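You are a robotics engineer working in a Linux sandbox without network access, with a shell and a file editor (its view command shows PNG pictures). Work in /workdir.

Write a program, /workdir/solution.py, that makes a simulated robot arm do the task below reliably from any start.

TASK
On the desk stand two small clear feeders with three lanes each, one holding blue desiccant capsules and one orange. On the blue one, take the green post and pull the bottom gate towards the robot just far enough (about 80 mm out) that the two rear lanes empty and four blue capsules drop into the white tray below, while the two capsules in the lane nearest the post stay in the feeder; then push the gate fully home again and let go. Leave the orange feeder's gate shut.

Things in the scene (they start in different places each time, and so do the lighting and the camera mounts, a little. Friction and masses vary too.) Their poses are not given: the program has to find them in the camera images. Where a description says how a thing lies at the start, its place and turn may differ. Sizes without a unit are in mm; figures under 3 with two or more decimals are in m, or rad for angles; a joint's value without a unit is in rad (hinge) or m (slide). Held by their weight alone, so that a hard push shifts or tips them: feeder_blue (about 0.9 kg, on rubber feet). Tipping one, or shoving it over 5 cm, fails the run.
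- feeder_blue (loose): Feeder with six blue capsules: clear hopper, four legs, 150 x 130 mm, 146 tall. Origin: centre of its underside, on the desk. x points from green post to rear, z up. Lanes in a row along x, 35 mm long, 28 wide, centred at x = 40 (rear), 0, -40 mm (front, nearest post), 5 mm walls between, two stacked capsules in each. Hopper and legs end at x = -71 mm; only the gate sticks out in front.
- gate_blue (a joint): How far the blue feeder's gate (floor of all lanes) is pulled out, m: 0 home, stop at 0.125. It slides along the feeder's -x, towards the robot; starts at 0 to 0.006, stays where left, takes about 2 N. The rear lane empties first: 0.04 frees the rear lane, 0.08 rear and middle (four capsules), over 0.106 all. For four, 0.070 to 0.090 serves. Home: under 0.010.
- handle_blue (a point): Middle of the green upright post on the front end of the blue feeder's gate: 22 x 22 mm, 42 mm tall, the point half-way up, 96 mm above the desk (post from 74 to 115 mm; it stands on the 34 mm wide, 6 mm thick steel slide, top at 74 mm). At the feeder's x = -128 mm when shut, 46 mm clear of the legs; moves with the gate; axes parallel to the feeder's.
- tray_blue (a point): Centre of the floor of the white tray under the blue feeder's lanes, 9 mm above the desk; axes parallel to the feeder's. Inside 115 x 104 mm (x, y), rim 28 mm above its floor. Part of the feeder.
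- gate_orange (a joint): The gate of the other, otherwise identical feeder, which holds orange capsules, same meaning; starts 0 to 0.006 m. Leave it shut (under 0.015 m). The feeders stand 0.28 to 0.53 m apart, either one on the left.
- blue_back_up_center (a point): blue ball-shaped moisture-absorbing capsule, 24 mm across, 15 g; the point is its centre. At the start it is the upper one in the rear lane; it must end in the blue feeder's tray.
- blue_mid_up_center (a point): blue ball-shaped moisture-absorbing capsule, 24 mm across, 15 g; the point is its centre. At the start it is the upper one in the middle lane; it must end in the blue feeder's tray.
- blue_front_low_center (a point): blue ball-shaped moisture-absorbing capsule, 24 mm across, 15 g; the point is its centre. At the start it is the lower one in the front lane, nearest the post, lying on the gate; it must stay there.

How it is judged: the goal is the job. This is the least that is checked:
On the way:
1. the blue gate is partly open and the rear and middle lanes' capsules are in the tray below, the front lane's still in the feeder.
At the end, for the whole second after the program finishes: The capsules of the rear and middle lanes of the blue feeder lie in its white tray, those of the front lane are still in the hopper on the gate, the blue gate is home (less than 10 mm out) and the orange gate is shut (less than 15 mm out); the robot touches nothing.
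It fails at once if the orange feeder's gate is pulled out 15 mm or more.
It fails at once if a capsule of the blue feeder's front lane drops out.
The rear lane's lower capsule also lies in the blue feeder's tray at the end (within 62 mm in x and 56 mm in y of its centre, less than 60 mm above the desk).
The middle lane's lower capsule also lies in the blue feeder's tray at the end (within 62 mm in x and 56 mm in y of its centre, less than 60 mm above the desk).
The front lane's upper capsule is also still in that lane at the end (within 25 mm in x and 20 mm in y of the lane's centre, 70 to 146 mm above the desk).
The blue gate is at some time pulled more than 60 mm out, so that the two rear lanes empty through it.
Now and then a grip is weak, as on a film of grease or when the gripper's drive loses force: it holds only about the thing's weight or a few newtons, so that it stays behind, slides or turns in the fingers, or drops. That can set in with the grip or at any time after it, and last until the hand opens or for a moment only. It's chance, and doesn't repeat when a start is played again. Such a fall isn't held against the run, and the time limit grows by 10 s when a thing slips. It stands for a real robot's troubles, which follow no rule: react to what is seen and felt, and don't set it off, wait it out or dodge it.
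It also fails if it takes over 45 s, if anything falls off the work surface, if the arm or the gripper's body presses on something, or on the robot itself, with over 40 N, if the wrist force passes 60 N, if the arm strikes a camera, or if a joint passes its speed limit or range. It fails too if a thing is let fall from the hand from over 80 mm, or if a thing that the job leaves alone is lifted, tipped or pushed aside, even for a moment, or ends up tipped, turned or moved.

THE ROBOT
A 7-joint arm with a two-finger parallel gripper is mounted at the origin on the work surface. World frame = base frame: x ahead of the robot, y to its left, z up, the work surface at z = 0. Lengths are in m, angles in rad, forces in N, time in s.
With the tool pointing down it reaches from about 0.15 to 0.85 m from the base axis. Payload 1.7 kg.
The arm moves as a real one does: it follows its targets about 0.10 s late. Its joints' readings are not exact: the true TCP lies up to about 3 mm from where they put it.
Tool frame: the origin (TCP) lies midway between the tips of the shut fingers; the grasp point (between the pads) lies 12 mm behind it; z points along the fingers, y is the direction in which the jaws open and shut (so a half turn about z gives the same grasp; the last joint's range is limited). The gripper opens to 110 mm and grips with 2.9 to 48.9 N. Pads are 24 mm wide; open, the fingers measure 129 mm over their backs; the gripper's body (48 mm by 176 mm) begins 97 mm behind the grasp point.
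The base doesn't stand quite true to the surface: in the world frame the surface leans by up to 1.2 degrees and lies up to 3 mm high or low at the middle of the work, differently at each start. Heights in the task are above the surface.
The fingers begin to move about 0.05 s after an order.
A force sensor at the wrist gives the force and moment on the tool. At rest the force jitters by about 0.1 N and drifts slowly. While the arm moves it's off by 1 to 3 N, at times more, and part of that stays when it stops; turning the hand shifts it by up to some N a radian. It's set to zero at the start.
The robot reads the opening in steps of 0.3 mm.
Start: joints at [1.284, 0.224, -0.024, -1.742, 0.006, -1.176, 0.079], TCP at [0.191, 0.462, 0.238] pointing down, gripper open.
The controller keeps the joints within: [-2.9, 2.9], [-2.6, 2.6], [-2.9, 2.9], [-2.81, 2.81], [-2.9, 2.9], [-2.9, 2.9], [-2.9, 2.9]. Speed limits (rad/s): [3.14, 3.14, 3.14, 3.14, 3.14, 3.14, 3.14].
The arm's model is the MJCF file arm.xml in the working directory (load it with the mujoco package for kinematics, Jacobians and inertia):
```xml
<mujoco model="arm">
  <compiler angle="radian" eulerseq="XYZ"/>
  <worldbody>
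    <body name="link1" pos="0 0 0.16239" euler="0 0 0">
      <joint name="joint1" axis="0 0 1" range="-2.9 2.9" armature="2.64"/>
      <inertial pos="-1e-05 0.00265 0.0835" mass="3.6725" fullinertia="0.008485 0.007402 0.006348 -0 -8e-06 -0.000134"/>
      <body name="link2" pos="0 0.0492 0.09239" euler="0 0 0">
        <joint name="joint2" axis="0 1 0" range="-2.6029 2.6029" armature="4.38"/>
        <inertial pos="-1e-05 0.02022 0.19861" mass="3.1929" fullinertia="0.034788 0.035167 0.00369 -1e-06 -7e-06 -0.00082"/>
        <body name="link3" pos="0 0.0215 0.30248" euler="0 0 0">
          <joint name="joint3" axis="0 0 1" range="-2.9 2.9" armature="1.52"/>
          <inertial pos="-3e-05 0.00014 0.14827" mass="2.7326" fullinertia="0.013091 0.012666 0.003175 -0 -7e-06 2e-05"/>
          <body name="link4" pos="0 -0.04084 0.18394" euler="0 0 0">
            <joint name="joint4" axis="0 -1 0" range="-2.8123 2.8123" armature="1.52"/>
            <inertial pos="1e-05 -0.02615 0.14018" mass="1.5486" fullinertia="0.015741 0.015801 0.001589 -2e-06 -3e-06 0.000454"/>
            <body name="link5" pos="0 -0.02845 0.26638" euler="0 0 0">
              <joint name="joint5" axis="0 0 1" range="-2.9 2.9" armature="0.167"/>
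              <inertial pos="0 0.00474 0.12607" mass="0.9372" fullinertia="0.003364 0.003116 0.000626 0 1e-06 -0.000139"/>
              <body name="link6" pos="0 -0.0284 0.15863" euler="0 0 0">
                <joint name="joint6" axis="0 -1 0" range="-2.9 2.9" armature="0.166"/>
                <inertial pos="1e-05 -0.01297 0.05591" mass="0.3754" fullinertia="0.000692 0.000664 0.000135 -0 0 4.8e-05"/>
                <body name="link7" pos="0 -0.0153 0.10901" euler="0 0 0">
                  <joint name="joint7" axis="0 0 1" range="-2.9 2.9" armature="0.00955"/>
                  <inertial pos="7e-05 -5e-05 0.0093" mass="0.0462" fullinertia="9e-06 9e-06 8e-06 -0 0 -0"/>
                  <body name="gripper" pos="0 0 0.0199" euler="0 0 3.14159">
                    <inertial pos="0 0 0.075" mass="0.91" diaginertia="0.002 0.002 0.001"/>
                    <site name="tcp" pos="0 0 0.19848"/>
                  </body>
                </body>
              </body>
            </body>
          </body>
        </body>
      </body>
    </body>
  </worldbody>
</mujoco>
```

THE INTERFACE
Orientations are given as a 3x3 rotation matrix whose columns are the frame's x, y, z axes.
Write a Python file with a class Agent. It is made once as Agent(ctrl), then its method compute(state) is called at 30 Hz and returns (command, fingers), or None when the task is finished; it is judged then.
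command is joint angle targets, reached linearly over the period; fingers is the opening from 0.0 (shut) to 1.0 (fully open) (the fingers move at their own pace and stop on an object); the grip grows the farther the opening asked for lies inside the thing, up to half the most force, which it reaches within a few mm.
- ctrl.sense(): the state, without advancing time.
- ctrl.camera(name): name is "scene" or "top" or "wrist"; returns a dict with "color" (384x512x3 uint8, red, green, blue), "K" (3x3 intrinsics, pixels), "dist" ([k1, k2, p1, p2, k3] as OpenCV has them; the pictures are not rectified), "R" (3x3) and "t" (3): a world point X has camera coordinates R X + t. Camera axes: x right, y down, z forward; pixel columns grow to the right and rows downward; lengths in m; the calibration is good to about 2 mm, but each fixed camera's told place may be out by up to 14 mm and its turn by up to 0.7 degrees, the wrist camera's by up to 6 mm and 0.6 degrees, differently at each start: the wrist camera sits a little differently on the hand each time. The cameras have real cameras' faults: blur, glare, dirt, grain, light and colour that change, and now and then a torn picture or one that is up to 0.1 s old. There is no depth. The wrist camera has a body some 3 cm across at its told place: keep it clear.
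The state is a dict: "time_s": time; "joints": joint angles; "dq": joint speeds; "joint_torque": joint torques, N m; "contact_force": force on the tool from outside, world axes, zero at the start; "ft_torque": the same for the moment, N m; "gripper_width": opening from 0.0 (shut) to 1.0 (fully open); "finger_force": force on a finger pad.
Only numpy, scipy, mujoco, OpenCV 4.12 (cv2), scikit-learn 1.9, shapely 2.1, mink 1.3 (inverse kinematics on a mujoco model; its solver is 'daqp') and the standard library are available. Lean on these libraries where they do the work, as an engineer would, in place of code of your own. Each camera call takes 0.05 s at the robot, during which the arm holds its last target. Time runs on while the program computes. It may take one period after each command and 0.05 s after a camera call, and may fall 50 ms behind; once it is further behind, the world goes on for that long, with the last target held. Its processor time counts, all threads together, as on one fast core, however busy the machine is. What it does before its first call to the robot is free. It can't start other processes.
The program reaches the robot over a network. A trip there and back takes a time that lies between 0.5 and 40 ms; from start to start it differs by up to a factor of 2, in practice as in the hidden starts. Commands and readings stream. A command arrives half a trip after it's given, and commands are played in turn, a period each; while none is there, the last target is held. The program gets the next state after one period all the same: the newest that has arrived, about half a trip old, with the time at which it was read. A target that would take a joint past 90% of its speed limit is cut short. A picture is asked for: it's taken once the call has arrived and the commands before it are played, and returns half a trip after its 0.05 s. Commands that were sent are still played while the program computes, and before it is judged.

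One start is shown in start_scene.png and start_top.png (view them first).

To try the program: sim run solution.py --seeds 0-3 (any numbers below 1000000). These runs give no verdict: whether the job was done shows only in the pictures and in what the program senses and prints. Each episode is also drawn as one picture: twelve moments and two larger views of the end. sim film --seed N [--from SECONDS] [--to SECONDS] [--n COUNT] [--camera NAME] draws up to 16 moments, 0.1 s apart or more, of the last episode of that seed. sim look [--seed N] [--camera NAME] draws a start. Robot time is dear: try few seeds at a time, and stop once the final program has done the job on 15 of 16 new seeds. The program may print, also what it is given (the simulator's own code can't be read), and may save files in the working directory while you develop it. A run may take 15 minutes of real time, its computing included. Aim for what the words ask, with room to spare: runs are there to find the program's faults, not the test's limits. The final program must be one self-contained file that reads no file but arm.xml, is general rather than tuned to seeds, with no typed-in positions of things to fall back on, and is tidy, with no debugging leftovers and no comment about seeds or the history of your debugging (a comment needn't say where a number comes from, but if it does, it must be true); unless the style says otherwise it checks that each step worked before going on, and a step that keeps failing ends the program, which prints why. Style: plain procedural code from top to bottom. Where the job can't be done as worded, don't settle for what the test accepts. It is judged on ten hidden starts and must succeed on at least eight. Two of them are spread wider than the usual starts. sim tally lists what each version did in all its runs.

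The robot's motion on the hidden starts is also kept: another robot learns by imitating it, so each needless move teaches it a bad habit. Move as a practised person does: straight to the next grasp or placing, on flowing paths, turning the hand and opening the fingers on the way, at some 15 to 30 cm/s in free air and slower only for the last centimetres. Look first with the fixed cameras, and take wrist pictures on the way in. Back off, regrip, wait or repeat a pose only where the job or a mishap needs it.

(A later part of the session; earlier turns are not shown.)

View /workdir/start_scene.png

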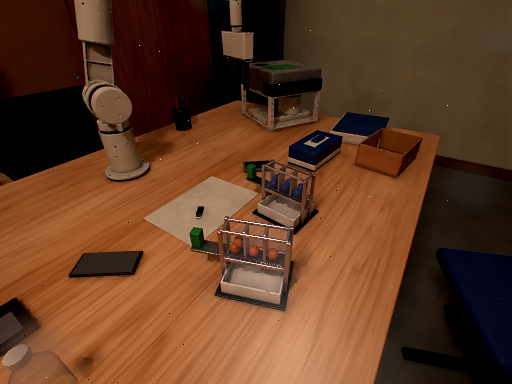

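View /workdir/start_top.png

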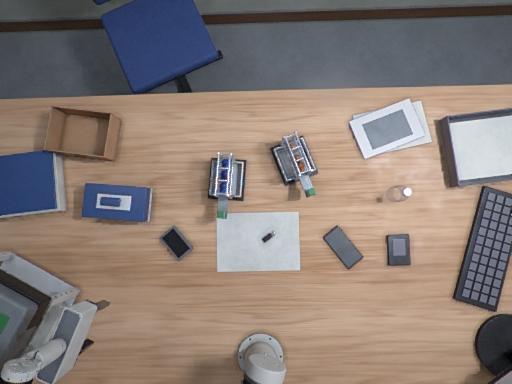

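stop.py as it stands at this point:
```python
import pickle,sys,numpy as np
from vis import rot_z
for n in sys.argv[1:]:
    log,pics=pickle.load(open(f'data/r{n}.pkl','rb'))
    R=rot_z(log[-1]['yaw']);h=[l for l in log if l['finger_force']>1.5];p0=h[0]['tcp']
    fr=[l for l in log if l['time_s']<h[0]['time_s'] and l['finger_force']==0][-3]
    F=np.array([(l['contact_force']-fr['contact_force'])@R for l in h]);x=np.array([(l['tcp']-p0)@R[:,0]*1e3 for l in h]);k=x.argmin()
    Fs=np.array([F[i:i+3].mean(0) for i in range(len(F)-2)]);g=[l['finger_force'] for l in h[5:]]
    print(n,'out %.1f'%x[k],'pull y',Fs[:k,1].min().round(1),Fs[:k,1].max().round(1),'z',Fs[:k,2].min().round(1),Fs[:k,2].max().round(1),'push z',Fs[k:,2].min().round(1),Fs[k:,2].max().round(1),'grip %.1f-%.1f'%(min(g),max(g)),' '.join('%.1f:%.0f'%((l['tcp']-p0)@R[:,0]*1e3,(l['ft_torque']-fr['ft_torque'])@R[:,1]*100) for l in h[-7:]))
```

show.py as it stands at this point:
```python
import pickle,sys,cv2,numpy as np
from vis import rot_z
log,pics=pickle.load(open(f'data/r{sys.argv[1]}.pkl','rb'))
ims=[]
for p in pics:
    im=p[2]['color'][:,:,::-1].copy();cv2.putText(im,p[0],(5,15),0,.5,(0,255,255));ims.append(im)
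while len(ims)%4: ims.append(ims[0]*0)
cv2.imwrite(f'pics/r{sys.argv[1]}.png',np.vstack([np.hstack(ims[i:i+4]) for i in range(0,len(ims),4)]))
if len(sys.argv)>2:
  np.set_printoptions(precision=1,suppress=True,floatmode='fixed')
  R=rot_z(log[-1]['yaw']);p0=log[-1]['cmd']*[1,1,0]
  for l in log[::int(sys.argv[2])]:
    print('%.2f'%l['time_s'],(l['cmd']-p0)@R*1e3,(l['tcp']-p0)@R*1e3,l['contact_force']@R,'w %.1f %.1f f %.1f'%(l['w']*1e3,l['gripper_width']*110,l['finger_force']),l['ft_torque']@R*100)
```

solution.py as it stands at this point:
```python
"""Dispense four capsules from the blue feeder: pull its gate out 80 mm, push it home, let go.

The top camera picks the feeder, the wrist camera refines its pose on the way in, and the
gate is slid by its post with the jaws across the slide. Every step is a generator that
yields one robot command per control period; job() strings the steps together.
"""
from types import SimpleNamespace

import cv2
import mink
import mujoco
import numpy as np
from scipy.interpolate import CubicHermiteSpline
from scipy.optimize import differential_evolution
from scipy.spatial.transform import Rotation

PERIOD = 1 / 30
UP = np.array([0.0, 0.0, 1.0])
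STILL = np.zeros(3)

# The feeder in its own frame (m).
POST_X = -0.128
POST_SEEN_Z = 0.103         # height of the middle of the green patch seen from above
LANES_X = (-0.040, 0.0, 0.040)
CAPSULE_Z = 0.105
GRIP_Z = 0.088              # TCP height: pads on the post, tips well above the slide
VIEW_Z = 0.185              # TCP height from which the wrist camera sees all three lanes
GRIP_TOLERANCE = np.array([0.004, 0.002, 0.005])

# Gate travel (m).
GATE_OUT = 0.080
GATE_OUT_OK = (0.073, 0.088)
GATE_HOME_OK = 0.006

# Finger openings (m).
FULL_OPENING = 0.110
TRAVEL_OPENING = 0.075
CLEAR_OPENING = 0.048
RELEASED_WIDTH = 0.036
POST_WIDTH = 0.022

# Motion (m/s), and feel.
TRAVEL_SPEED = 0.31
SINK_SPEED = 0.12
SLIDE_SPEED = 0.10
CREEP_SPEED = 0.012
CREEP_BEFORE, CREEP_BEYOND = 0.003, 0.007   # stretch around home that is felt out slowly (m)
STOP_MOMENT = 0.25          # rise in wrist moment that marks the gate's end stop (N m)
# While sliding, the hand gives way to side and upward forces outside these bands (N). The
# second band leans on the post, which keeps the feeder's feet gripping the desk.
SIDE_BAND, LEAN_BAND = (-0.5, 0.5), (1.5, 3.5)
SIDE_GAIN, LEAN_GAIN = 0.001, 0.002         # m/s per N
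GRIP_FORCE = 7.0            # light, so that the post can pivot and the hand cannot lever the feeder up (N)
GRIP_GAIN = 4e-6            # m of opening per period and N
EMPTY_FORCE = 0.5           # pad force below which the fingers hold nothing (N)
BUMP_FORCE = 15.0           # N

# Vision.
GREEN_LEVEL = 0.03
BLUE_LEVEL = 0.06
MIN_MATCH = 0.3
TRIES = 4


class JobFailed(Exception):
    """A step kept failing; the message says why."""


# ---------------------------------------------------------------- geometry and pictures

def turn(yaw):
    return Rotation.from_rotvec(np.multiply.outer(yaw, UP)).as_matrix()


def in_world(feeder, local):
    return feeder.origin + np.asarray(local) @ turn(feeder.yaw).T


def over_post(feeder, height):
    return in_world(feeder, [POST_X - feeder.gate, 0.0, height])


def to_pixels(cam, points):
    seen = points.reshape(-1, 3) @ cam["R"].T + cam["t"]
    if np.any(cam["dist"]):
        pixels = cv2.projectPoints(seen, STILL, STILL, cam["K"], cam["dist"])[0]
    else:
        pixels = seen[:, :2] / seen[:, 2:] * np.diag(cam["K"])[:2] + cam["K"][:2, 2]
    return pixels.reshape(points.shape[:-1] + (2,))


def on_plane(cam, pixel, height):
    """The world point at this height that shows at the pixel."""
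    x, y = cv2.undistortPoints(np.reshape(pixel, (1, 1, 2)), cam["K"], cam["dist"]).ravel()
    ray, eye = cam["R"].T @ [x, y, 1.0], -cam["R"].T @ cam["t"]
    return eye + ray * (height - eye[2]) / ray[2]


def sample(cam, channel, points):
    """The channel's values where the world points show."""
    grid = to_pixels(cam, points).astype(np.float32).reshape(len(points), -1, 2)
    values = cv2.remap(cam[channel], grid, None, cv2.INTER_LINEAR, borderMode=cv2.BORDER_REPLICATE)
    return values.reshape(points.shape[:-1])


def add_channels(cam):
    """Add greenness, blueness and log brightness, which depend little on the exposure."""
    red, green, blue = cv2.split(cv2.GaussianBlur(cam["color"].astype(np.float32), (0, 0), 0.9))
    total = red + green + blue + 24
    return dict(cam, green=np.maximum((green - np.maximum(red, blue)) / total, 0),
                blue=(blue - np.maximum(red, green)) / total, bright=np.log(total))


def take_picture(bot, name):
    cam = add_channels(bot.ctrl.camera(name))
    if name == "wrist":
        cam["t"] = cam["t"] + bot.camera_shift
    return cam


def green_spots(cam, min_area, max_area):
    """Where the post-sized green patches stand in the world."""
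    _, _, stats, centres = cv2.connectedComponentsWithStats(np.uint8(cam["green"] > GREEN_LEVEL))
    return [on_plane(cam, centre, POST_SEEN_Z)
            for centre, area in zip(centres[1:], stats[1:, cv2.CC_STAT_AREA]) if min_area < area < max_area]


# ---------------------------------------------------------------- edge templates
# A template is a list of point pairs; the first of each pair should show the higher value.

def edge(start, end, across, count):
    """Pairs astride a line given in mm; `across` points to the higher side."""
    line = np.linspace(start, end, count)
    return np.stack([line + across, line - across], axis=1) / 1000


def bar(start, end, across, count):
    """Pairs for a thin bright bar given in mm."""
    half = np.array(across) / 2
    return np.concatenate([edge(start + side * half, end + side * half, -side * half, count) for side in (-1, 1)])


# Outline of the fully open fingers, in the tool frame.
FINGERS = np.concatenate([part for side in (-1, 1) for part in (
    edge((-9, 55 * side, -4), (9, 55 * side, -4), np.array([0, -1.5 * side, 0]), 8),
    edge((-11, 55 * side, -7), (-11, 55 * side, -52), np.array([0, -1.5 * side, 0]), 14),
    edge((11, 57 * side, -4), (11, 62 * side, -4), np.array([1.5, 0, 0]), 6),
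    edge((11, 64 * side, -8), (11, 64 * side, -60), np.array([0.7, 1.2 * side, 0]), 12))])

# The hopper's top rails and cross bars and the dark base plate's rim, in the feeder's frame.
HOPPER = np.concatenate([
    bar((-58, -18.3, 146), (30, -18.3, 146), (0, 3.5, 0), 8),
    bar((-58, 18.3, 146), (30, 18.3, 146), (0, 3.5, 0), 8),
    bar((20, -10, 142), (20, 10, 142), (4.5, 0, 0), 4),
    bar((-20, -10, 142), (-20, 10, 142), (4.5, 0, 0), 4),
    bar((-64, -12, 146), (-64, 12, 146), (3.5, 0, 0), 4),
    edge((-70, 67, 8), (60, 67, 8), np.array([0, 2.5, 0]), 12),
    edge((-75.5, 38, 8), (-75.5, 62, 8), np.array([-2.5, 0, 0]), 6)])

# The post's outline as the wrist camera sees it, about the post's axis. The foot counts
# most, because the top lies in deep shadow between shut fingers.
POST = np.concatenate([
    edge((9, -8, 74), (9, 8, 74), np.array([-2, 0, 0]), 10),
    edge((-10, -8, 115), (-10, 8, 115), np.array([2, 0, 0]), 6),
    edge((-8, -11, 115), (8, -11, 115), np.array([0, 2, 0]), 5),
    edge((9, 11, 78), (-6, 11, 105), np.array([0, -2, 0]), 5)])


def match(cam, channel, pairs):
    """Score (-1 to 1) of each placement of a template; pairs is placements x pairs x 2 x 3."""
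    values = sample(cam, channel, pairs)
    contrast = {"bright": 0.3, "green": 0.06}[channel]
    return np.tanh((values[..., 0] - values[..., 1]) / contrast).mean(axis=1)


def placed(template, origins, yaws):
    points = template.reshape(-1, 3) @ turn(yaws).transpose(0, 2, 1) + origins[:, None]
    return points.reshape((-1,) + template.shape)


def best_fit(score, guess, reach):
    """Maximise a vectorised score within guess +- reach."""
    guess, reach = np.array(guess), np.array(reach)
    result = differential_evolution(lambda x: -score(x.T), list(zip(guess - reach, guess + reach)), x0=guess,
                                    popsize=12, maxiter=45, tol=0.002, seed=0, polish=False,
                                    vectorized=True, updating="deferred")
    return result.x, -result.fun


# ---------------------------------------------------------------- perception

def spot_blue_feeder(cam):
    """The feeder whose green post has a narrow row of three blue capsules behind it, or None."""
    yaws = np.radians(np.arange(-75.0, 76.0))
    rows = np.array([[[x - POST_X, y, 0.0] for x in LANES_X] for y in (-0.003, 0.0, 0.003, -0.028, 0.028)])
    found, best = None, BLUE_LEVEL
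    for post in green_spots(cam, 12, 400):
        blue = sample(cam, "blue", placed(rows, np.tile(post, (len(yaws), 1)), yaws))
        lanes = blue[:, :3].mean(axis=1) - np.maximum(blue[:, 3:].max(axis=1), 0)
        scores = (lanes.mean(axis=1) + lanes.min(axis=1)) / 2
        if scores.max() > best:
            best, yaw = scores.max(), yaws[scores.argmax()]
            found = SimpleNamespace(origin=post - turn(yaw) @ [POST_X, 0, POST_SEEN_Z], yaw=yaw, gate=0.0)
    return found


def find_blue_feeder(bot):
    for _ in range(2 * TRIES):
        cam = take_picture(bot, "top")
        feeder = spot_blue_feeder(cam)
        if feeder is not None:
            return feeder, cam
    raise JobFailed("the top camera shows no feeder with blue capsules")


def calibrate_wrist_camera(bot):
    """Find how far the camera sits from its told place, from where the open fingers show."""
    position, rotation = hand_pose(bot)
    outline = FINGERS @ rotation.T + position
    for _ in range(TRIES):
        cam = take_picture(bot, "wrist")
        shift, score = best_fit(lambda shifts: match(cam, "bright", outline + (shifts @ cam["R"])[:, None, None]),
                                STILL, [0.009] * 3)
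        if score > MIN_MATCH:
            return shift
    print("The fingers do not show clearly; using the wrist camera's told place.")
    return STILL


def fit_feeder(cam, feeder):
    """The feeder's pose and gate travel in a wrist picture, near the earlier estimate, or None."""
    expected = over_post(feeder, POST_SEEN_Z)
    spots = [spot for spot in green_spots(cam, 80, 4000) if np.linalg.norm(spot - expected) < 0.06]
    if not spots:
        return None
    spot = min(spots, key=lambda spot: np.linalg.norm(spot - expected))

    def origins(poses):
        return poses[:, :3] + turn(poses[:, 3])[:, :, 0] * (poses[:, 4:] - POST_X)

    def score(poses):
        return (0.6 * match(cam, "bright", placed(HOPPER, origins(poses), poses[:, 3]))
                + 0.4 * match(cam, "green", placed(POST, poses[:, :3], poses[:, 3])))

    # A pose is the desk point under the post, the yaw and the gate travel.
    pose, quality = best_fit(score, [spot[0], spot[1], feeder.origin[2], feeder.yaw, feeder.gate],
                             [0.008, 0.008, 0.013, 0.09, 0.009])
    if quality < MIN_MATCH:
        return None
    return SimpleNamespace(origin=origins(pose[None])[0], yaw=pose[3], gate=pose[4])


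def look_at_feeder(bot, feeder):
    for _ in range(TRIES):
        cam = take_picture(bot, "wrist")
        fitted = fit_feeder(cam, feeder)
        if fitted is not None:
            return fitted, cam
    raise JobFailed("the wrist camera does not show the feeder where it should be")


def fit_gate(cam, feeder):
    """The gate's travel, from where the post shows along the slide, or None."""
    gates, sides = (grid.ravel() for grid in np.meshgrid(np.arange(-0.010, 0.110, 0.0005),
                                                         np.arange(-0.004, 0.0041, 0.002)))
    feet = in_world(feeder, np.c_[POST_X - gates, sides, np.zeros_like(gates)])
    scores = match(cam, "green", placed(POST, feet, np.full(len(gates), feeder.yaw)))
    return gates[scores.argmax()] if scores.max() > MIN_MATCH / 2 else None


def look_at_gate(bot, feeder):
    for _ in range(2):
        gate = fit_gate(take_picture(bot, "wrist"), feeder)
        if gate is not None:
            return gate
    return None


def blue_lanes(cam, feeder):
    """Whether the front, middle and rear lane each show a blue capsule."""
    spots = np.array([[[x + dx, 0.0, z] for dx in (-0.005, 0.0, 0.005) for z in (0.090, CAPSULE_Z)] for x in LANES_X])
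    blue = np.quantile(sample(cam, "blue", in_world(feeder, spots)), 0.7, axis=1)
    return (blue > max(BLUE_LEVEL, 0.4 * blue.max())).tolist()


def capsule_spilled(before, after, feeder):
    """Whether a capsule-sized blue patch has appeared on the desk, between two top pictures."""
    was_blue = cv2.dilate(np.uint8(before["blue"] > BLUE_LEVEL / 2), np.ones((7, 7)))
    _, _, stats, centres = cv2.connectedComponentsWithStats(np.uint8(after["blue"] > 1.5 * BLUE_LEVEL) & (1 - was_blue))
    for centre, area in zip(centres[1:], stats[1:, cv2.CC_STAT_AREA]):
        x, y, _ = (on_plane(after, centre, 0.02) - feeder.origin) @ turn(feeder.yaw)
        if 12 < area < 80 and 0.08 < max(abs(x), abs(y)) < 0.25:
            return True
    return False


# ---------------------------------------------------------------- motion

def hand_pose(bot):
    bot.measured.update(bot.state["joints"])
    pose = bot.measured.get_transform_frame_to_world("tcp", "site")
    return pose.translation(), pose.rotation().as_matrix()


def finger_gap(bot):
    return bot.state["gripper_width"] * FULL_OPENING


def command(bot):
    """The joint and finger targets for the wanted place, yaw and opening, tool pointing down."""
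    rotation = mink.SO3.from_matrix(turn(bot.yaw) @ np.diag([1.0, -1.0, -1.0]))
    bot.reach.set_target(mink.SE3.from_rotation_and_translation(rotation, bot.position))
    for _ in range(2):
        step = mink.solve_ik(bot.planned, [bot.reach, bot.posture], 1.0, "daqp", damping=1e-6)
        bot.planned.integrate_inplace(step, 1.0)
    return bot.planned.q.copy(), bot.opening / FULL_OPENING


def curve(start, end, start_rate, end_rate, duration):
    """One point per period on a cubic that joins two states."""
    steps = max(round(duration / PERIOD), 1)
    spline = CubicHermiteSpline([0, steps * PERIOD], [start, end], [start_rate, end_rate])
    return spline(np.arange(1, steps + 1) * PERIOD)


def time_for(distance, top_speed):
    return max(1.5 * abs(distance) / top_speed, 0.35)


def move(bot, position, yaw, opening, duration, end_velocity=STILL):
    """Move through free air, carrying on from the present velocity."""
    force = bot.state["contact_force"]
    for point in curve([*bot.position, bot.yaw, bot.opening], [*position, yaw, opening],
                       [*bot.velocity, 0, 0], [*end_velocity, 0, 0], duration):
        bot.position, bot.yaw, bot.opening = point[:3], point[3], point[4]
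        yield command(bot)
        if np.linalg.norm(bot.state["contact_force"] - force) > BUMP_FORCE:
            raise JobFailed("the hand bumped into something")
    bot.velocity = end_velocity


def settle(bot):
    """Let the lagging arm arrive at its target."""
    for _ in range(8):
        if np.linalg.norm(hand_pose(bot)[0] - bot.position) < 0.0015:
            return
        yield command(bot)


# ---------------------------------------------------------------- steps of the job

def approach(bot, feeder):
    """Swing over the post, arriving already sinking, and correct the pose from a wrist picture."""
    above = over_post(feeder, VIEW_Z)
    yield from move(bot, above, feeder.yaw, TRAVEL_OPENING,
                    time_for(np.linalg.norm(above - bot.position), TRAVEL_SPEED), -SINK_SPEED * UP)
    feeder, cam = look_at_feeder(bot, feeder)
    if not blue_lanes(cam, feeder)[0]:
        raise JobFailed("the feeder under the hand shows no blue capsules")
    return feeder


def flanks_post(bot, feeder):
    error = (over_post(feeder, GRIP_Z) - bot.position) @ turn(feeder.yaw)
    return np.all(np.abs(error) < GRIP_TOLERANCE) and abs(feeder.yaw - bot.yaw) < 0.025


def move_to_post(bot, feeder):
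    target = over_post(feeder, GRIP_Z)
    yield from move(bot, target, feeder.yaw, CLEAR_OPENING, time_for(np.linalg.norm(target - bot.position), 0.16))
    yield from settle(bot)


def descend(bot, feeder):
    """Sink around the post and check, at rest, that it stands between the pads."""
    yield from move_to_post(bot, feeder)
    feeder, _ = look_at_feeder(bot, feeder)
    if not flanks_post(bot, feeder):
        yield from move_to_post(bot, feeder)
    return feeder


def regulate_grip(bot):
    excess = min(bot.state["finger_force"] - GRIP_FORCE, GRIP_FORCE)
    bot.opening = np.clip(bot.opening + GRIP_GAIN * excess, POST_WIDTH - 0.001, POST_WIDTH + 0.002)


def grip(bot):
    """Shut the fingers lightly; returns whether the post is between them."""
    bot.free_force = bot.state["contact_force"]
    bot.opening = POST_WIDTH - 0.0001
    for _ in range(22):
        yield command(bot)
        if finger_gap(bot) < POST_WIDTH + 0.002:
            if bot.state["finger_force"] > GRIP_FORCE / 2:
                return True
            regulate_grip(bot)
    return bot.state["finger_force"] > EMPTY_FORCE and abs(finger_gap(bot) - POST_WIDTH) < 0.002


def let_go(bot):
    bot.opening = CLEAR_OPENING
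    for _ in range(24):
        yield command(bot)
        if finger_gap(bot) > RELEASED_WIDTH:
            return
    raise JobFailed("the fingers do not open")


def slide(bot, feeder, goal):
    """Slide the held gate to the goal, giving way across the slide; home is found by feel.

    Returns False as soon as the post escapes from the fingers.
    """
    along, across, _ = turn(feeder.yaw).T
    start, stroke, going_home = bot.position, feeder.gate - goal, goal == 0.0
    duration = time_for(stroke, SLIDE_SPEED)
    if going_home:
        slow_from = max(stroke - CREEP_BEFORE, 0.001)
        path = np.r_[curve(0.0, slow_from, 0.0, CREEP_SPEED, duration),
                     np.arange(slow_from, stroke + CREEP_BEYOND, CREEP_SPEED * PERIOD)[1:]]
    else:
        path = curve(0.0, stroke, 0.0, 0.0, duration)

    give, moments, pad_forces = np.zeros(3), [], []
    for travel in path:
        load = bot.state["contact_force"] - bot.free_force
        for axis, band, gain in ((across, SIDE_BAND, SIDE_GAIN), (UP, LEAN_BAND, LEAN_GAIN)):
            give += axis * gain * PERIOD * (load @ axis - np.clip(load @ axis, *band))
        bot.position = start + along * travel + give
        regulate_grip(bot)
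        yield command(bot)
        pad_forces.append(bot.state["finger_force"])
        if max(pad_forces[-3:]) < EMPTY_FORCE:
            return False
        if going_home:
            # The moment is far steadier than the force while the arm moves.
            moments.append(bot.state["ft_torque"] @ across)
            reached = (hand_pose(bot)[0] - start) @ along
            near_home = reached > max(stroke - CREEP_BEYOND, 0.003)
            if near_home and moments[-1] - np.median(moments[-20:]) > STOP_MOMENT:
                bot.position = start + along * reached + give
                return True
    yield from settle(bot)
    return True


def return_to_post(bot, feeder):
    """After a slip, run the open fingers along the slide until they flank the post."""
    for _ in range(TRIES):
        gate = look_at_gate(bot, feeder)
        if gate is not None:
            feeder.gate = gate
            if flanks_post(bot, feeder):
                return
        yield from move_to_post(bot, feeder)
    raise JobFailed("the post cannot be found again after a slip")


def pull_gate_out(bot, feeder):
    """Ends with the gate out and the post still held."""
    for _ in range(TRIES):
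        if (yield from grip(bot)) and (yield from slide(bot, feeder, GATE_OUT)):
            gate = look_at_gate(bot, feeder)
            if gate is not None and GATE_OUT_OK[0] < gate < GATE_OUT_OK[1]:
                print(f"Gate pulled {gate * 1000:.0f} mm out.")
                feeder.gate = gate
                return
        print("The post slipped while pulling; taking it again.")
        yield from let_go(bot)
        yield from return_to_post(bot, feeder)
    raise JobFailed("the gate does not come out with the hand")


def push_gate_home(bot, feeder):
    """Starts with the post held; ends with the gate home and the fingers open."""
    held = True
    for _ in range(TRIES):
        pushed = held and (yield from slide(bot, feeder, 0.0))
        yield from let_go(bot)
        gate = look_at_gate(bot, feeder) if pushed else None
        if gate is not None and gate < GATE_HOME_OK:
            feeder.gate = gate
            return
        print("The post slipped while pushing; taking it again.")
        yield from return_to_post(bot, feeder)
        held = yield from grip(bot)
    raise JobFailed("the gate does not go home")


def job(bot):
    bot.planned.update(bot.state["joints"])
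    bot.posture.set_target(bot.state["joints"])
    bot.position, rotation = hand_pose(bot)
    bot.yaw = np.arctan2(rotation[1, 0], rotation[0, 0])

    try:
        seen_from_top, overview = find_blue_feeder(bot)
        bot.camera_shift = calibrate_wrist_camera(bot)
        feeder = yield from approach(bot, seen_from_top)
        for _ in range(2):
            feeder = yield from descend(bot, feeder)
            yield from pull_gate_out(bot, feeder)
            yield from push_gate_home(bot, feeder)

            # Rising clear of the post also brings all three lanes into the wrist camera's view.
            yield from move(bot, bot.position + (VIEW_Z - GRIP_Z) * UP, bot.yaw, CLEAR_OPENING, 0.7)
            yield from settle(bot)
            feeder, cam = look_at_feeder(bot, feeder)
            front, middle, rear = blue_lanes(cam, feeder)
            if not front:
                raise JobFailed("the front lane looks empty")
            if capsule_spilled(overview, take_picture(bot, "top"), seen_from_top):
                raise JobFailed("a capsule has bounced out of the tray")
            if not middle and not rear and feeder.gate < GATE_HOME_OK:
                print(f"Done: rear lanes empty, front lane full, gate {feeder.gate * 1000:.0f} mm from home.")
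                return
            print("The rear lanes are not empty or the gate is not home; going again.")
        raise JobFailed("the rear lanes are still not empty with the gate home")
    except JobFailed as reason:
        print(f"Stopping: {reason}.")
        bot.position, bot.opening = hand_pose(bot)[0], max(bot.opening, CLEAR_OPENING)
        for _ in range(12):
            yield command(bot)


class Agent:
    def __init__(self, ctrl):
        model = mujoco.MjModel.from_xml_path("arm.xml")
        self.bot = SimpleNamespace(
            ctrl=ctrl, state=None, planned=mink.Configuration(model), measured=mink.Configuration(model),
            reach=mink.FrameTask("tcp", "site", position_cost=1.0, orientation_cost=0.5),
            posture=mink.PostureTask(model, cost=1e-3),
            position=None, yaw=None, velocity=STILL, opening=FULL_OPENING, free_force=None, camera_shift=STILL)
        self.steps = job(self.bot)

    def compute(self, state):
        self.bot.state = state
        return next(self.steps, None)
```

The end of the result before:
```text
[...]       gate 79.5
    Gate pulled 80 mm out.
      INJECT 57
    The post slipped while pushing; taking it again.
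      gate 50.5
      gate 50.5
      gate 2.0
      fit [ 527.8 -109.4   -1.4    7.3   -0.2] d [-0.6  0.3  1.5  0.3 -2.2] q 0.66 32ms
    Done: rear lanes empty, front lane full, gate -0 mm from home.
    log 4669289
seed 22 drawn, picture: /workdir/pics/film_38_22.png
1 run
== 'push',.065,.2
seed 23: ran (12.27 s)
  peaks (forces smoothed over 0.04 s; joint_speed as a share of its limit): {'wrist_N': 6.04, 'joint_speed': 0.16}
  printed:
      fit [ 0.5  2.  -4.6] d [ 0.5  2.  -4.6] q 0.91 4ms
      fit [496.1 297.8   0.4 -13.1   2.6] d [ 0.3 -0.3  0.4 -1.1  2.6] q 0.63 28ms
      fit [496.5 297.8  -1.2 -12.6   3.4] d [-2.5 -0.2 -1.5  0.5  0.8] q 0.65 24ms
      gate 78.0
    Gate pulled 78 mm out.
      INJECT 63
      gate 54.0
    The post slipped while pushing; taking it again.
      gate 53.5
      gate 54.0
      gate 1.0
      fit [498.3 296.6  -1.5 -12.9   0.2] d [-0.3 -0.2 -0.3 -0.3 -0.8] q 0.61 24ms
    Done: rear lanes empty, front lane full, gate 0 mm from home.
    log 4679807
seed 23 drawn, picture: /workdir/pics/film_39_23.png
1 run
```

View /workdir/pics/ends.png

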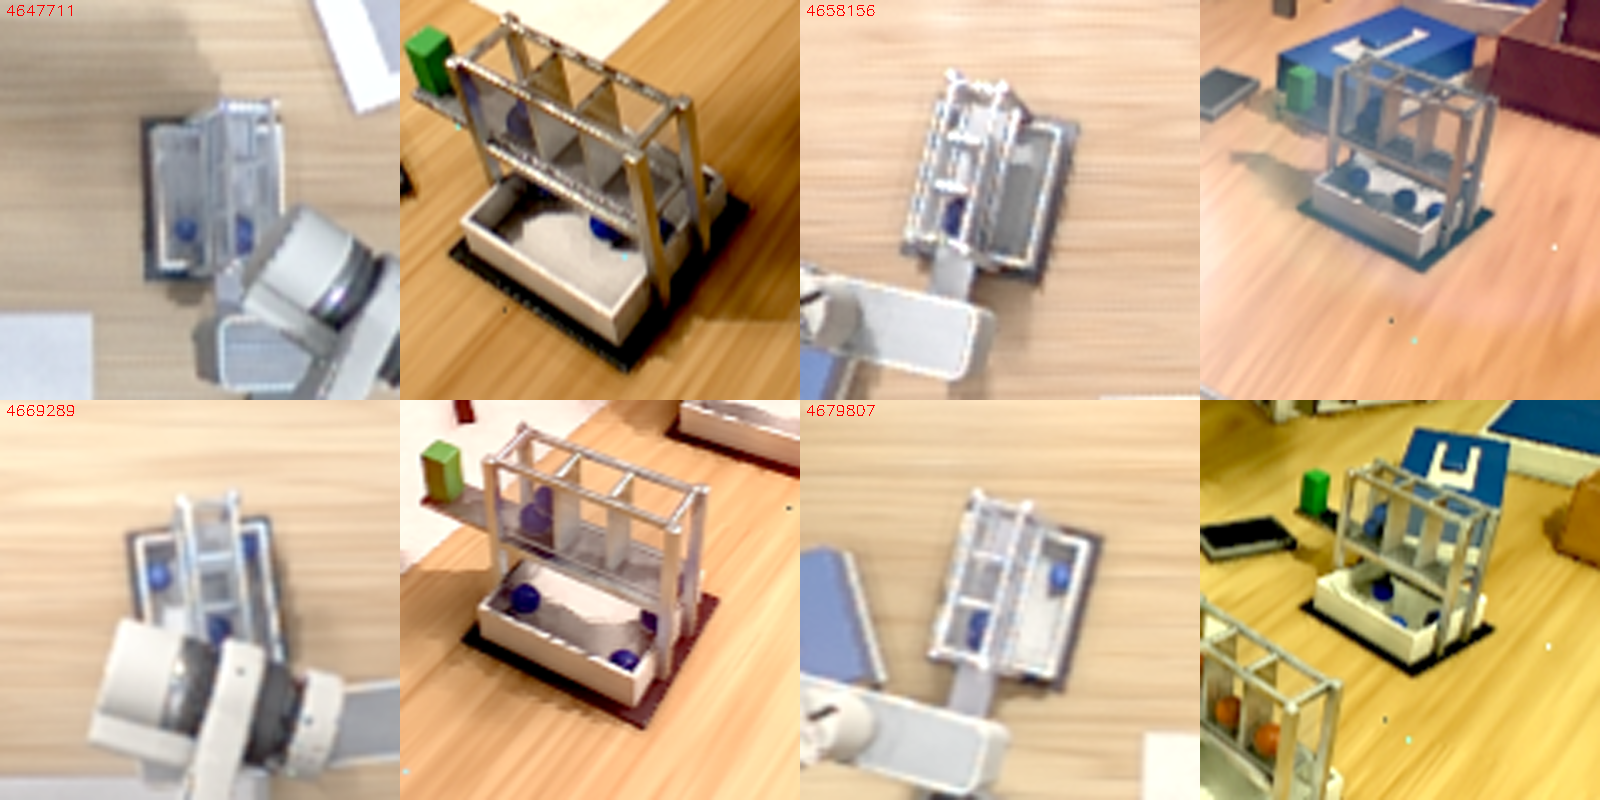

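```bash
cd /workdir; python3 - <<'E'
s=open('solution.py').read()
def rep(a,b):
    global s
    assert a in s,a
    s=s.replace(a,b)
rep("def fit_feeder(cam, feeder):","def fit_feeder(cam, feeder, height_doubt):")
rep("[0.008, 0.008, 0.013, 0.09, 0.009]","[0.008, 0.008, height_doubt, 0.09, 0.009]")
rep("def look_at_feeder(bot, feeder):","def look_at_feeder(bot, feeder, height_doubt=0.004):")
rep("fit_feeder(cam, feeder)\n","fit_feeder(cam, feeder, height_doubt)\n")
rep("    feeder, cam = look_at_feeder(bot, feeder)\n    if not blue","    feeder, cam = look_at_feeder(bot, feeder, height_doubt=0.014)\n    if not blue")
rep("GATE_HOME_OK = 0.006","GATE_HOME_OK = 0.005")
rep("STOP_MOMENT = 0.25          # rise in wrist moment that marks the gate's end stop (N m)\n",
    "STOP_MOMENT = 0.25          # rise in wrist moment that marks the gate's end stop (N m)\nBLOCKED_MOMENT = 0.9        # wrist moment at which a push ends wherever the gate is (N m)\n")
rep('''    bot.free_force = bot.state["contact_force"]
''','''    bot.free_force, bot.free_moment = bot.state["contact_force"], bot.state["ft_torque"]
''')
rep("position=None, yaw=None, velocity=STILL, opening=FULL_OPENING, free_force=None, camera_shift=STILL)",
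    "position=None, yaw=None, velocity=STILL, opening=FULL_OPENING,\n            free_force=None, free_moment=None, pad_forces=[], camera_shift=STILL)")
a=s.index("def slide(");b=s.index("def return_to_post(")
s=s[:a]+'''def slide(bot, feeder, travel):
    """One period of sliding the held gate inwards by `travel`, giving way across the slide.

    Returns whether the post is still between the fingers.
    """
    along, across, _ = turn(feeder.yaw).T
    load = bot.state["contact_force"] - bot.free_force
    bot.position = bot.position + along * travel
    for axis, band, gain in ((across, SIDE_BAND, SIDE_GAIN), (UP, LEAN_BAND, LEAN_GAIN)):
        bot.position += axis * gain * PERIOD * (load @ axis - np.clip(load @ axis, *band))
    regulate_grip(bot)
    yield command(bot)
    bot.pad_forces = bot.pad_forces[-2:] + [bot.state["finger_force"]]
    return max(bot.pad_forces) > EMPTY_FORCE


def pull(bot, feeder):
    """Draw the held post back to where the gate is 80 mm out; returns whether it stayed in the fingers."""
    stroke = feeder.gate - GATE_OUT
    for travel in np.diff(curve(0.0, stroke, 0.0, 0.0, time_for(stroke, SLIDE_SPEED)), prepend=0.0):
        if not (yield from slide(bot, feeder, travel)):
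            return False
    yield from settle(bot)
    return True


def push(bot, feeder):
    """Push the held post in, slowly at the end; returns whether the gate was felt to reach its stop."""
    along, across, _ = turn(feeder.yaw).T
    start, slow_from = hand_pose(bot)[0], max(feeder.gate - CREEP_BEFORE, 0.001)
    path = np.r_[curve(0.0, slow_from, 0.0, CREEP_SPEED, time_for(slow_from, SLIDE_SPEED)),
                 np.arange(slow_from, feeder.gate + CREEP_BEYOND, CREEP_SPEED * PERIOD)[1:]]
    sliding_moments = []
    for travel in np.diff(path, prepend=0.0):
        if not (yield from slide(bot, feeder, travel)):
            return False
        # The moment is far steadier than the force while the arm moves.
        moment = (bot.state["ft_torque"] - bot.free_moment) @ across
        hand = hand_pose(bot)[0]
        reached = (hand - start) @ along
        if reached > 0.001:
            sliding_moments.append(moment)
        near_home = reached > feeder.gate - CREEP_BEYOND
        risen = bool(sliding_moments) and moment - np.median(sliding_moments[-20:]) > STOP_MOMENT
        if moment > BLOCKED_MOMENT or (near_home and risen):
            bot.position = bot.position + along * ((hand - bot.position) @ along)
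            return near_home
    return False


'''+s[b:]
rep("(yield from slide(bot, feeder, GATE_OUT))","(yield from pull(bot, feeder))")
rep("    bot.opening = POST_WIDTH - 0.0001\n","    bot.opening, bot.pad_forces = POST_WIDTH - 0.0001, [GRIP_FORCE]\n")
a=s.index("def push_gate_home(");b=s.index("def job(")
s=s[:a]+'''def push_gate_home(bot, feeder, held):
    """Ends with the gate home and the fingers open."""
    for _ in range(TRIES):
        held = held or (yield from grip(bot))
        stop_felt = held and (yield from push(bot, feeder))
        yield from let_go(bot)
        held = False
        if stop_felt:
            feeder.gate = 0.0
            return
        yield from return_to_post(bot, feeder)
        if feeder.gate < GATE_HOME_OK:
            return
        print(f"The gate stayed {feeder.gate * 1000:.0f} mm out; taking the post again.")
    raise JobFailed("the gate does not go home")


'''+s[b:]
a=s.index("        for _ in range(2):\n            feeder = yield from descend");b=s.index("    except JobFailed")
s=s[:a]+'''        loaded = True
        for _ in range(3):
            feeder = yield from descend(bot, feeder)
            if loaded:
                yield from pull_gate_out(bot, feeder)
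            yield from push_gate_home(bot, feeder, held=loaded)

            # Rising clear of the post also brings all three lanes into the wrist camera's view.
            yield from move(bot, bot.position + (VIEW_Z - GRIP_Z) * UP, bot.yaw, CLEAR_OPENING, 0.7)
            yield from settle(bot)
            feeder, cam = look_at_feeder(bot, feeder)
            front, middle, rear = blue_lanes(cam, feeder)
            loaded = middle or rear
            if not front:
                raise JobFailed("the front lane looks empty")
            if loaded or feeder.gate > GATE_HOME_OK:
                print("Capsules are left in the rear lanes." if loaded else "The gate is not home.")
            elif capsule_spilled(overview, take_picture(bot, "top"), seen_from_top):
                raise JobFailed("a capsule has bounced out of the tray")
            else:
                print(f"Done: rear lanes empty, front lane full, gate reads {feeder.gate * 1000:.1f} mm.")
                return
        raise JobFailed("the rear lanes do not empty, or the gate does not stay home")
'''+s[b:]
rep("< 0.25:","< 0.4:")
open('solution.py','w').write(s)
E
cat > spill.py <<'E'
import glob,pickle,solution as S
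for f in sorted(glob.glob('data/g*.pkl')):
    log,pics=pickle.load(open(f.replace('/g','/r'),'rb'));a=S.add_channels(pics[0][2])
    print(f[6:-4],S.capsule_spilled(a,S.add_channels(pics[-2][2]),S.spot_blue_feeder(a)),end='; ')
E
python3 spill.py; echo; : > out.txt; i=24; for m in "'push',.012,.006" "'push',.05,.026"; do (cat solution.py wrap.txt; echo "PHASE,AT,LEN=$m"; cat inj.txt) > inj.py; echo "== $m"; sim run inj.py --seeds $i-$i | tee -a out.txt; i=$((i+1)); done; cat solution.py wrap.txt > dev.py; sim run dev.py --seeds 26-29 | tee -a out.txt;  python3 stop.py $(grep -oP 'log \K\d+' out.txt)
```

```text
2 False; 3 False; 4 True; 4284659 False; 4284696 False; 4285354 False; 4289458 False; 4293627 False; 4293867 False; 4294372 False; 4297133 False; 4377811 False; 4595152 True; 4605314 False; 4605372 True; 4605821 False; 4647711 False; 4658156 False; 4669289 False; 4679807 False; 5 False; 6 False; 7 False; 8 True; 9 False; 
== 'push',.012,.006
seed 24: ran (10.87 s)
  peaks (forces smoothed over 0.04 s; joint_speed as a share of its limit): {'wrist_N': 7.31, 'joint_speed': 0.21}
  printed:
      fit [-4.8 -5.5  1. ] d [-4.8 -5.5  1. ] q 0.72 8ms
      fit [ 516.3 -125.7   -1.     0.4    4.9] d [-0.5  0.4 -1.   0.4  4.9] q 0.62 20ms
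      fit [ 518.  -126.3    1.4    1.2    2.9] d [-1.4  0.5  2.4  0.7 -2.1] q 0.54 20ms
      gate 79.0
    Gate pulled 79 mm out.
      INJECT 11
      fit [ 521.8 -125.5    2.2    0.7   -1.5] d [ 0.4  0.6  0.8 -0.5 -1.5] q 0.52 24ms
    Done: rear lanes empty, front lane full, gate reads -1.5 mm.
    log 4731719
seed 24 drawn, picture: /workdir/pics/film_40_24.png
1 run
== 'push',.05,.026
seed 25: ran (10.59 s)
  peaks (forces smoothed over 0.04 s; joint_speed as a share of its limit): {'wrist_N': 6.01, 'joint_speed': 0.14}
  printed:
      fit [-3.8  1.5 -0.2] d [-3.8  1.5 -0.2] q 0.93 4ms
      fit [476.2 230.6  -0.6  -4.1   7.8] d [-0.1  0.3 -0.6 -1.1  7.8] q 0.74 20ms
      fit [475.4 229.6  -2.4  -3.7   8.5] d [-2.3 -0.5 -1.7  0.4  0.6] q 0.78 24ms
      gate 78.5
    Gate pulled 79 mm out.
      INJECT 49
      gate 43.5
      gate 43.5
    The gate stayed 44 mm out; taking the post again.
      fit [481.9 229.4  -0.7  -3.7   2.4] d [-0.4  0.2  1.6 -0.   2.4] q 0.74 20ms
    Done: rear lanes empty, front lane full, gate reads 2.4 mm.
    log 4741052
seed 25 drawn, picture: /workdir/pics/film_41_25.png
1 run
seed 26: ran (9.49 s)
  peaks (forces smoothed over 0.04 s; joint_speed as a share of its limit): {'wrist_N': 6.65, 'joint_speed': 0.15}
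  printed:
      fit [-1.7  4.1  0.2] d [-1.7  4.1  0.2] q 0.80 4ms
      fit [532.2 205.7  -7.5   7.2   3.7] d [ 0.4  0.4 -7.5  0.2  3.7] q 0.41 24ms
      fit [529.4 204.3 -11.3   8.1   7.9] d [-0.6 -0.3 -3.7  0.9  4.1] q 0.34 28ms
      gate 80.0
    Gate pulled 80 mm out.
      fit [536.4 207.1  -7.4   6.9  -0.5] d [ 1.6  0.8  3.9 -1.2 -0.5] q 0.41 27ms
    Stopping: a capsule has bounced out of the tray.
    log 4751355
seed 27: ran (10.86 s)
  peaks (forces smoothed over 0.04 s; joint_speed as a share of its limit): {'wrist_N': 6.24, 'joint_speed': 0.21}
  printed:
      fit [ 3.8 -1.9  1.3] d [ 3.8 -1.9  1.3] q 0.83 5ms
      fit [ 604.3 -106.5    2.3   -5.9    3. ] d [-0.2  0.8  2.3  1.1  3. ] q 0.61 28ms
      fit [ 604.1 -106.4    0.5   -5.4    3.4] d [-1.6  0.2 -1.8  0.6  0.4] q 0.67 20ms
      gate 79.0
    Gate pulled 79 mm out.
      fit [ 608.  -106.2    2.3   -6.2   -0.4] d [ 0.   0.7  1.8 -0.8 -0.4] q 0.63 27ms
    Done: rear lanes empty, front lane full, gate reads -0.4 mm.
    log 4751850
seed 28: ran (9.52 s)
  peaks (forces smoothed over 0.04 s; joint_speed as a share of its limit): {'wrist_N': 6.34, 'joint_speed': 0.13}
  printed:
      fit [-2.6 -4.4  2. ] d [-2.6 -4.4  2. ] q 0.66 8ms
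      fit [528.4 197.    6.1 -16.1   2.2] d [ 2.5  1.   6.1 -1.1  2.2] q 0.61 24ms
      fit [526.7 197.3   4.3 -15.6   3.4] d [ 0.8  0.2 -1.8  0.5  1.1] q 0.65 24ms
      gate 79.0
    Gate pulled 79 mm out.
      fit [531.9 195.5   6.8 -15.8  -1.9] d [ 3.4 -0.1  2.5 -0.2 -1.9] q 0.54 24ms
    Done: rear lanes empty, front lane full, gate reads -1.9 mm.
    log 4751355
seed 29: ran (9.21 s)
  peaks (forces smoothed over 0.04 s; joint_speed as a share of its limit): {'wrist_N': 6.04, 'joint_speed': 0.14}
  printed:
      fit [ 0.7  2.7 -2.8] d [ 0.7  2.7 -2.8] q 0.79 8ms
      fit [467.7 124.8  -3.8  -6.6   5.4] d [-2.   0.2 -3.8  0.4  5.4] q 0.65 24ms
      fit [466.7 124.7  -5.   -6.4   6.5] d [-5.4  0.1 -1.2  0.3  1.2] q 0.69 24ms
      gate 78.0
    Gate pulled 78 mm out.
      fit [473.5 124.   -2.7  -6.3  -0.5] d [-1.   0.2  2.4  0.  -0.5] q 0.65 24ms
    Done: rear lanes empty, front lane full, gate reads -0.5 mm.
    log 4751064
seed 26 drawn, picture: /workdir/pics/film_45_26.png
seed 27 drawn, picture: /workdir/pics/film_45_27.png
seed 28 drawn, picture: /workdir/pics/film_45_28.png
seed 29 drawn, picture: /workdir/pics/film_45_29.png
4 run
4731719 out -77.2 pull y -2.9 3.1 z -1.2 3.5 push z 0.0 5.6 grip 4.7-10.1 6.0:33 6.4:33 6.8:32 7.2:33 7.4:68 7.4:76 7.4:97
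4741052 out -71.7 pull y -2.3 2.2 z 2.1 3.4 push z -0.9 4.6 grip 2.5-8.2 1.3:27 3.1:24 4.4:23 5.2:23 5.3:61 5.3:70 5.3:82
4751355 out -72.2 pull y -0.2 2.2 z 0.8 4.7 push z 1.2 4.7 grip 5.6-8.4 -3.1:31 -1.1:31 0.6:31 2.0:29 3.0:93 3.2:100 3.5:105
4751850 out -76.6 pull y -0.5 2.2 z -1.9 3.9 push z -0.2 5.9 grip 6.4-9.4 1.7:29 2.2:29 2.6:28 3.1:28 3.4:76 3.4:69 3.4:103
4751355 out -72.2 pull y -0.2 2.2 z 0.8 4.7 push z 1.2 4.7 grip 5.6-8.4 -3.1:31 -1.1:31 0.6:31 2.0:29 3.0:93 3.2:100 3.5:105
4751064 out -73.6 pull y -1.5 1.2 z -1.7 4.1 push z 0.0 4.7 grip 5.3-13.4 3.0:39 3.4:40 3.8:39 4.2:40 4.6:70 4.6:80 4.6:109
```

```bash
cd /workdir; cat > spill2.py <<'E'
import glob,pickle,cv2,numpy as np,solution as S
np.set_printoptions(precision=3,suppress=True)
for f in sorted(glob.glob('data/g*.pkl')):
    log,pics=pickle.load(open(f.replace('/g','/r'),'rb'));a=S.add_channels(pics[0][2]);b=S.add_channels(pics[-2][2]);F=S.spot_blue_feeder(a)
    was=cv2.dilate(np.uint8(a['blue']>.03),np.ones((7,7)))
    n,lab,st,c=cv2.connectedComponentsWithStats(np.uint8(b['blue']>.06)&(1-was))
    for i in range(1,n):
        p=(S.on_plane(b,c[i],.02)-F.origin)@S.turn(F.yaw)
        if st[i,4]>5 and .07<np.abs(p[:2]).max()<.45:print(f,p[:2],st[i,2:],b['blue'][lab==i].max().round(2))
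E
python3 spill2.py; python3 show.py 4751355
```

View /workdir/pics/r4751355.png

```text
data/g4.pkl [0.259 0.002] [ 6  6 26] 0.2
data/g4284659.pkl [-0.176  0.164] [3 5 9] 0.13
data/g4284659.pkl [-0.198  0.155] [3 3 8] 0.13
data/g4289458.pkl [0.165 0.004] [ 5  5 17] 0.2
data/g4294372.pkl [-0.085 -0.126] [3 4 8] 0.09
data/g4294372.pkl [-0.144 -0.177] [3 4 8] 0.11
data/g4595152.pkl [0.264 0.002] [ 4  4 15] 0.18
data/g4605372.pkl [0.309 0.013] [ 5  6 24] 0.17
data/g4647711.pkl [-0.075 -0.14 ] [ 4  7 16] 0.09
data/g4647711.pkl [-0.099 -0.11 ] [ 8 10 34] 0.11
data/g4647711.pkl [-0.129 -0.196] [ 8 10 29] 0.1
data/g4647711.pkl [-0.156 -0.175] [ 4  4 10] 0.1
data/g4679807.pkl [ 0.271 -0.014] [ 4  4 14] 0.13
data/g4751064.pkl [0.234 0.   ] [ 3  4 10] 0.15
data/g4751355.pkl [ 0.215 -0.003] [ 6  6 29] 0.22
data/g4751355.pkl [-0.122  0.232] [ 9 19 61] 0.09
data/g4751355.pkl [-0.107  0.177] [ 4  7 14] 0.08
data/g4751355.pkl [-0.124  0.149] [ 6 14 33] 0.13
data/g4751355.pkl [-0.346  0.193] [4 2 6] 0.09
data/g8.pkl [0.259 0.002] [ 6  6 26] 0.2
```

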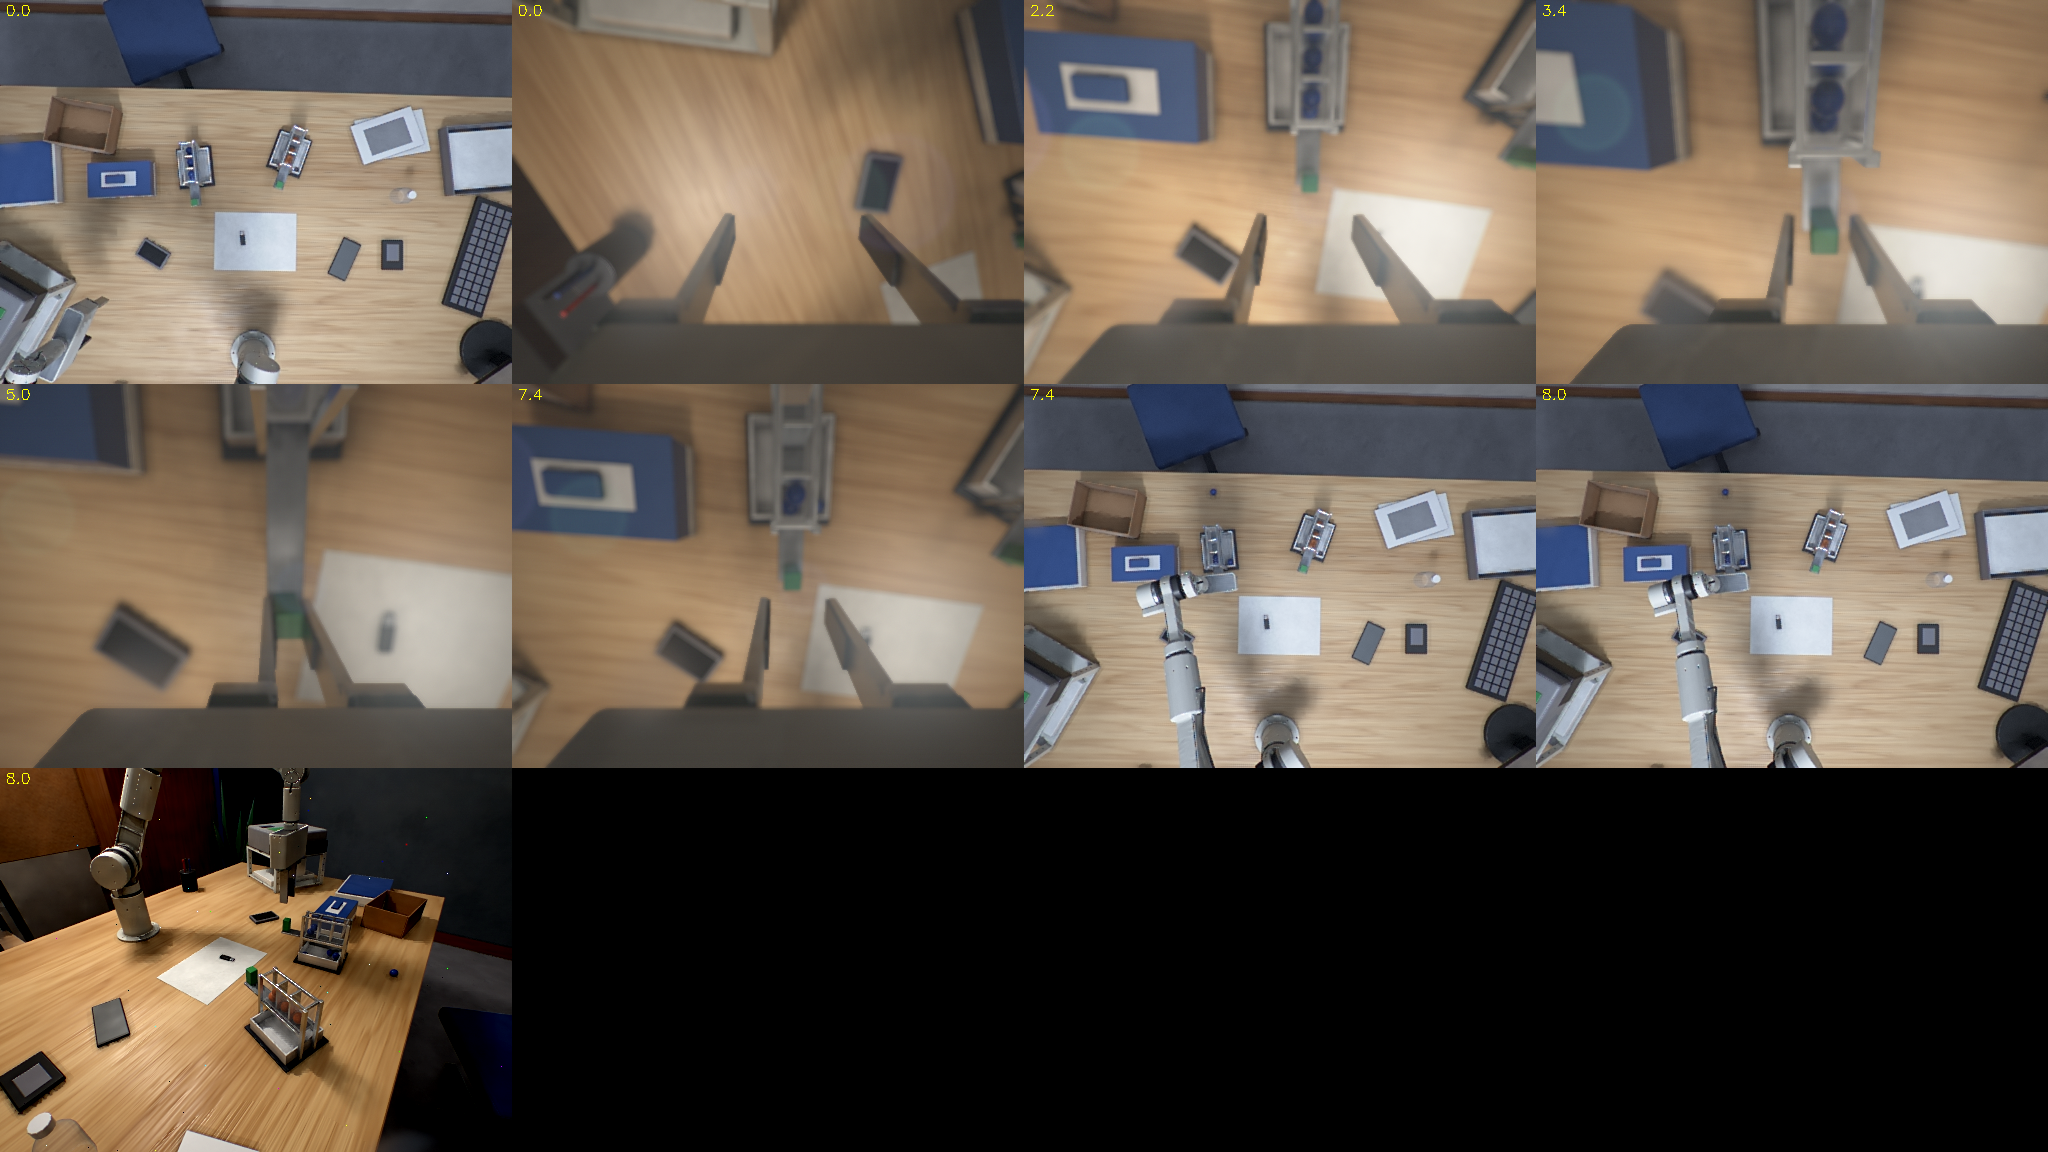

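```bash
cd /workdir; python3 show.py 4605372 3 | awk '$1>4.8 && $1<6.6' | cut -c1-60; sim film --seed 13 --from 5.7 --to 6.0 --n 4 --camera scene;  sim film --seed 13 --from 5.85 --to 5.85 --n 1 --camera scene; python3 -c "
import cv2,glob
for f in sorted(glob.glob('pics/part*13.png')):print(f,cv2.imread(f).shape)"
```

```text
4.86 [-6.1 -0.6 85.5] [-5.1  0.4 90.7] [ 1.4  3.3 -0.4] w 48
4.96 [-6.1 -0.6 85.5] [-6.1 -0.4 86.6] [ 2.1  2.9 -0.2] w 21
5.15 [-6.1 -0.6 85.5] [-6.0 -0.7 85.6] [2.7 3.0 0.1] w 21.9 
5.25 [-6.1 -0.6 85.5] [-6.0 -0.7 85.6] [2.3 3.2 0.0] w 21.9 
5.35 [-6.1 -0.6 85.5] [-6.0 -0.7 85.6] [2.5 2.9 0.1] w 21.9 
5.45 [-6.1 -0.6 85.5] [-6.0 -0.3 85.5] [1.7 4.7 1.1] w 21.8 
5.55 [-6.3 -0.6 85.6] [-5.9 -0.2 85.5] [1.3 4.5 2.1] w 21.8 
5.65 [-9.1 -0.4 85.6] [-6.0 -0.2 85.5] [1.6 4.5 2.2] w 21.8 
5.75 [-14.5  -0.4  85.8] [-6.0 -0.2 85.4] [4.7 3.8 3.5] w 21
5.85 [-22.1  -0.4  86.0] [-9.0 -0.1 85.5] [5.2 4.2 3.8] w 21
5.95 [-31.0  -0.5  86.3] [-16.1  -0.1  85.6] [4.7 3.8 4.4] w
6.05 [-40.7  -0.4  86.4] [-24.8  -0.1  85.7] [5.2 3.7 2.5] w
6.15 [-50.5  -0.4  86.3] [-34.5  -0.0  85.9] [5.7 4.4 0.2] w
6.25 [-59.8  -0.4  86.3] [-44.3   0.1  86.0] [5.2 4.2 0.3] w
6.35 [-67.9  -0.3  86.2] [-53.9   0.1  86.1] [ 4.6  4.5 -0.1
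6.45 [-74.1  -0.2  86.2] [-62.7   0.1  86.2] [4.8 4.5 0.6] w
6.55 [-77.9  -0.1  86.1] [-70.2   0.1  86.2] [5.1 5.1 0.7] w
picture: /workdir/pics/part_2_13.png
picture: /workdir/pics/part_3_13.png
pics/part_2_13.png (900, 1200, 3)
pics/part_3_13.png (450, 1200, 3)
```

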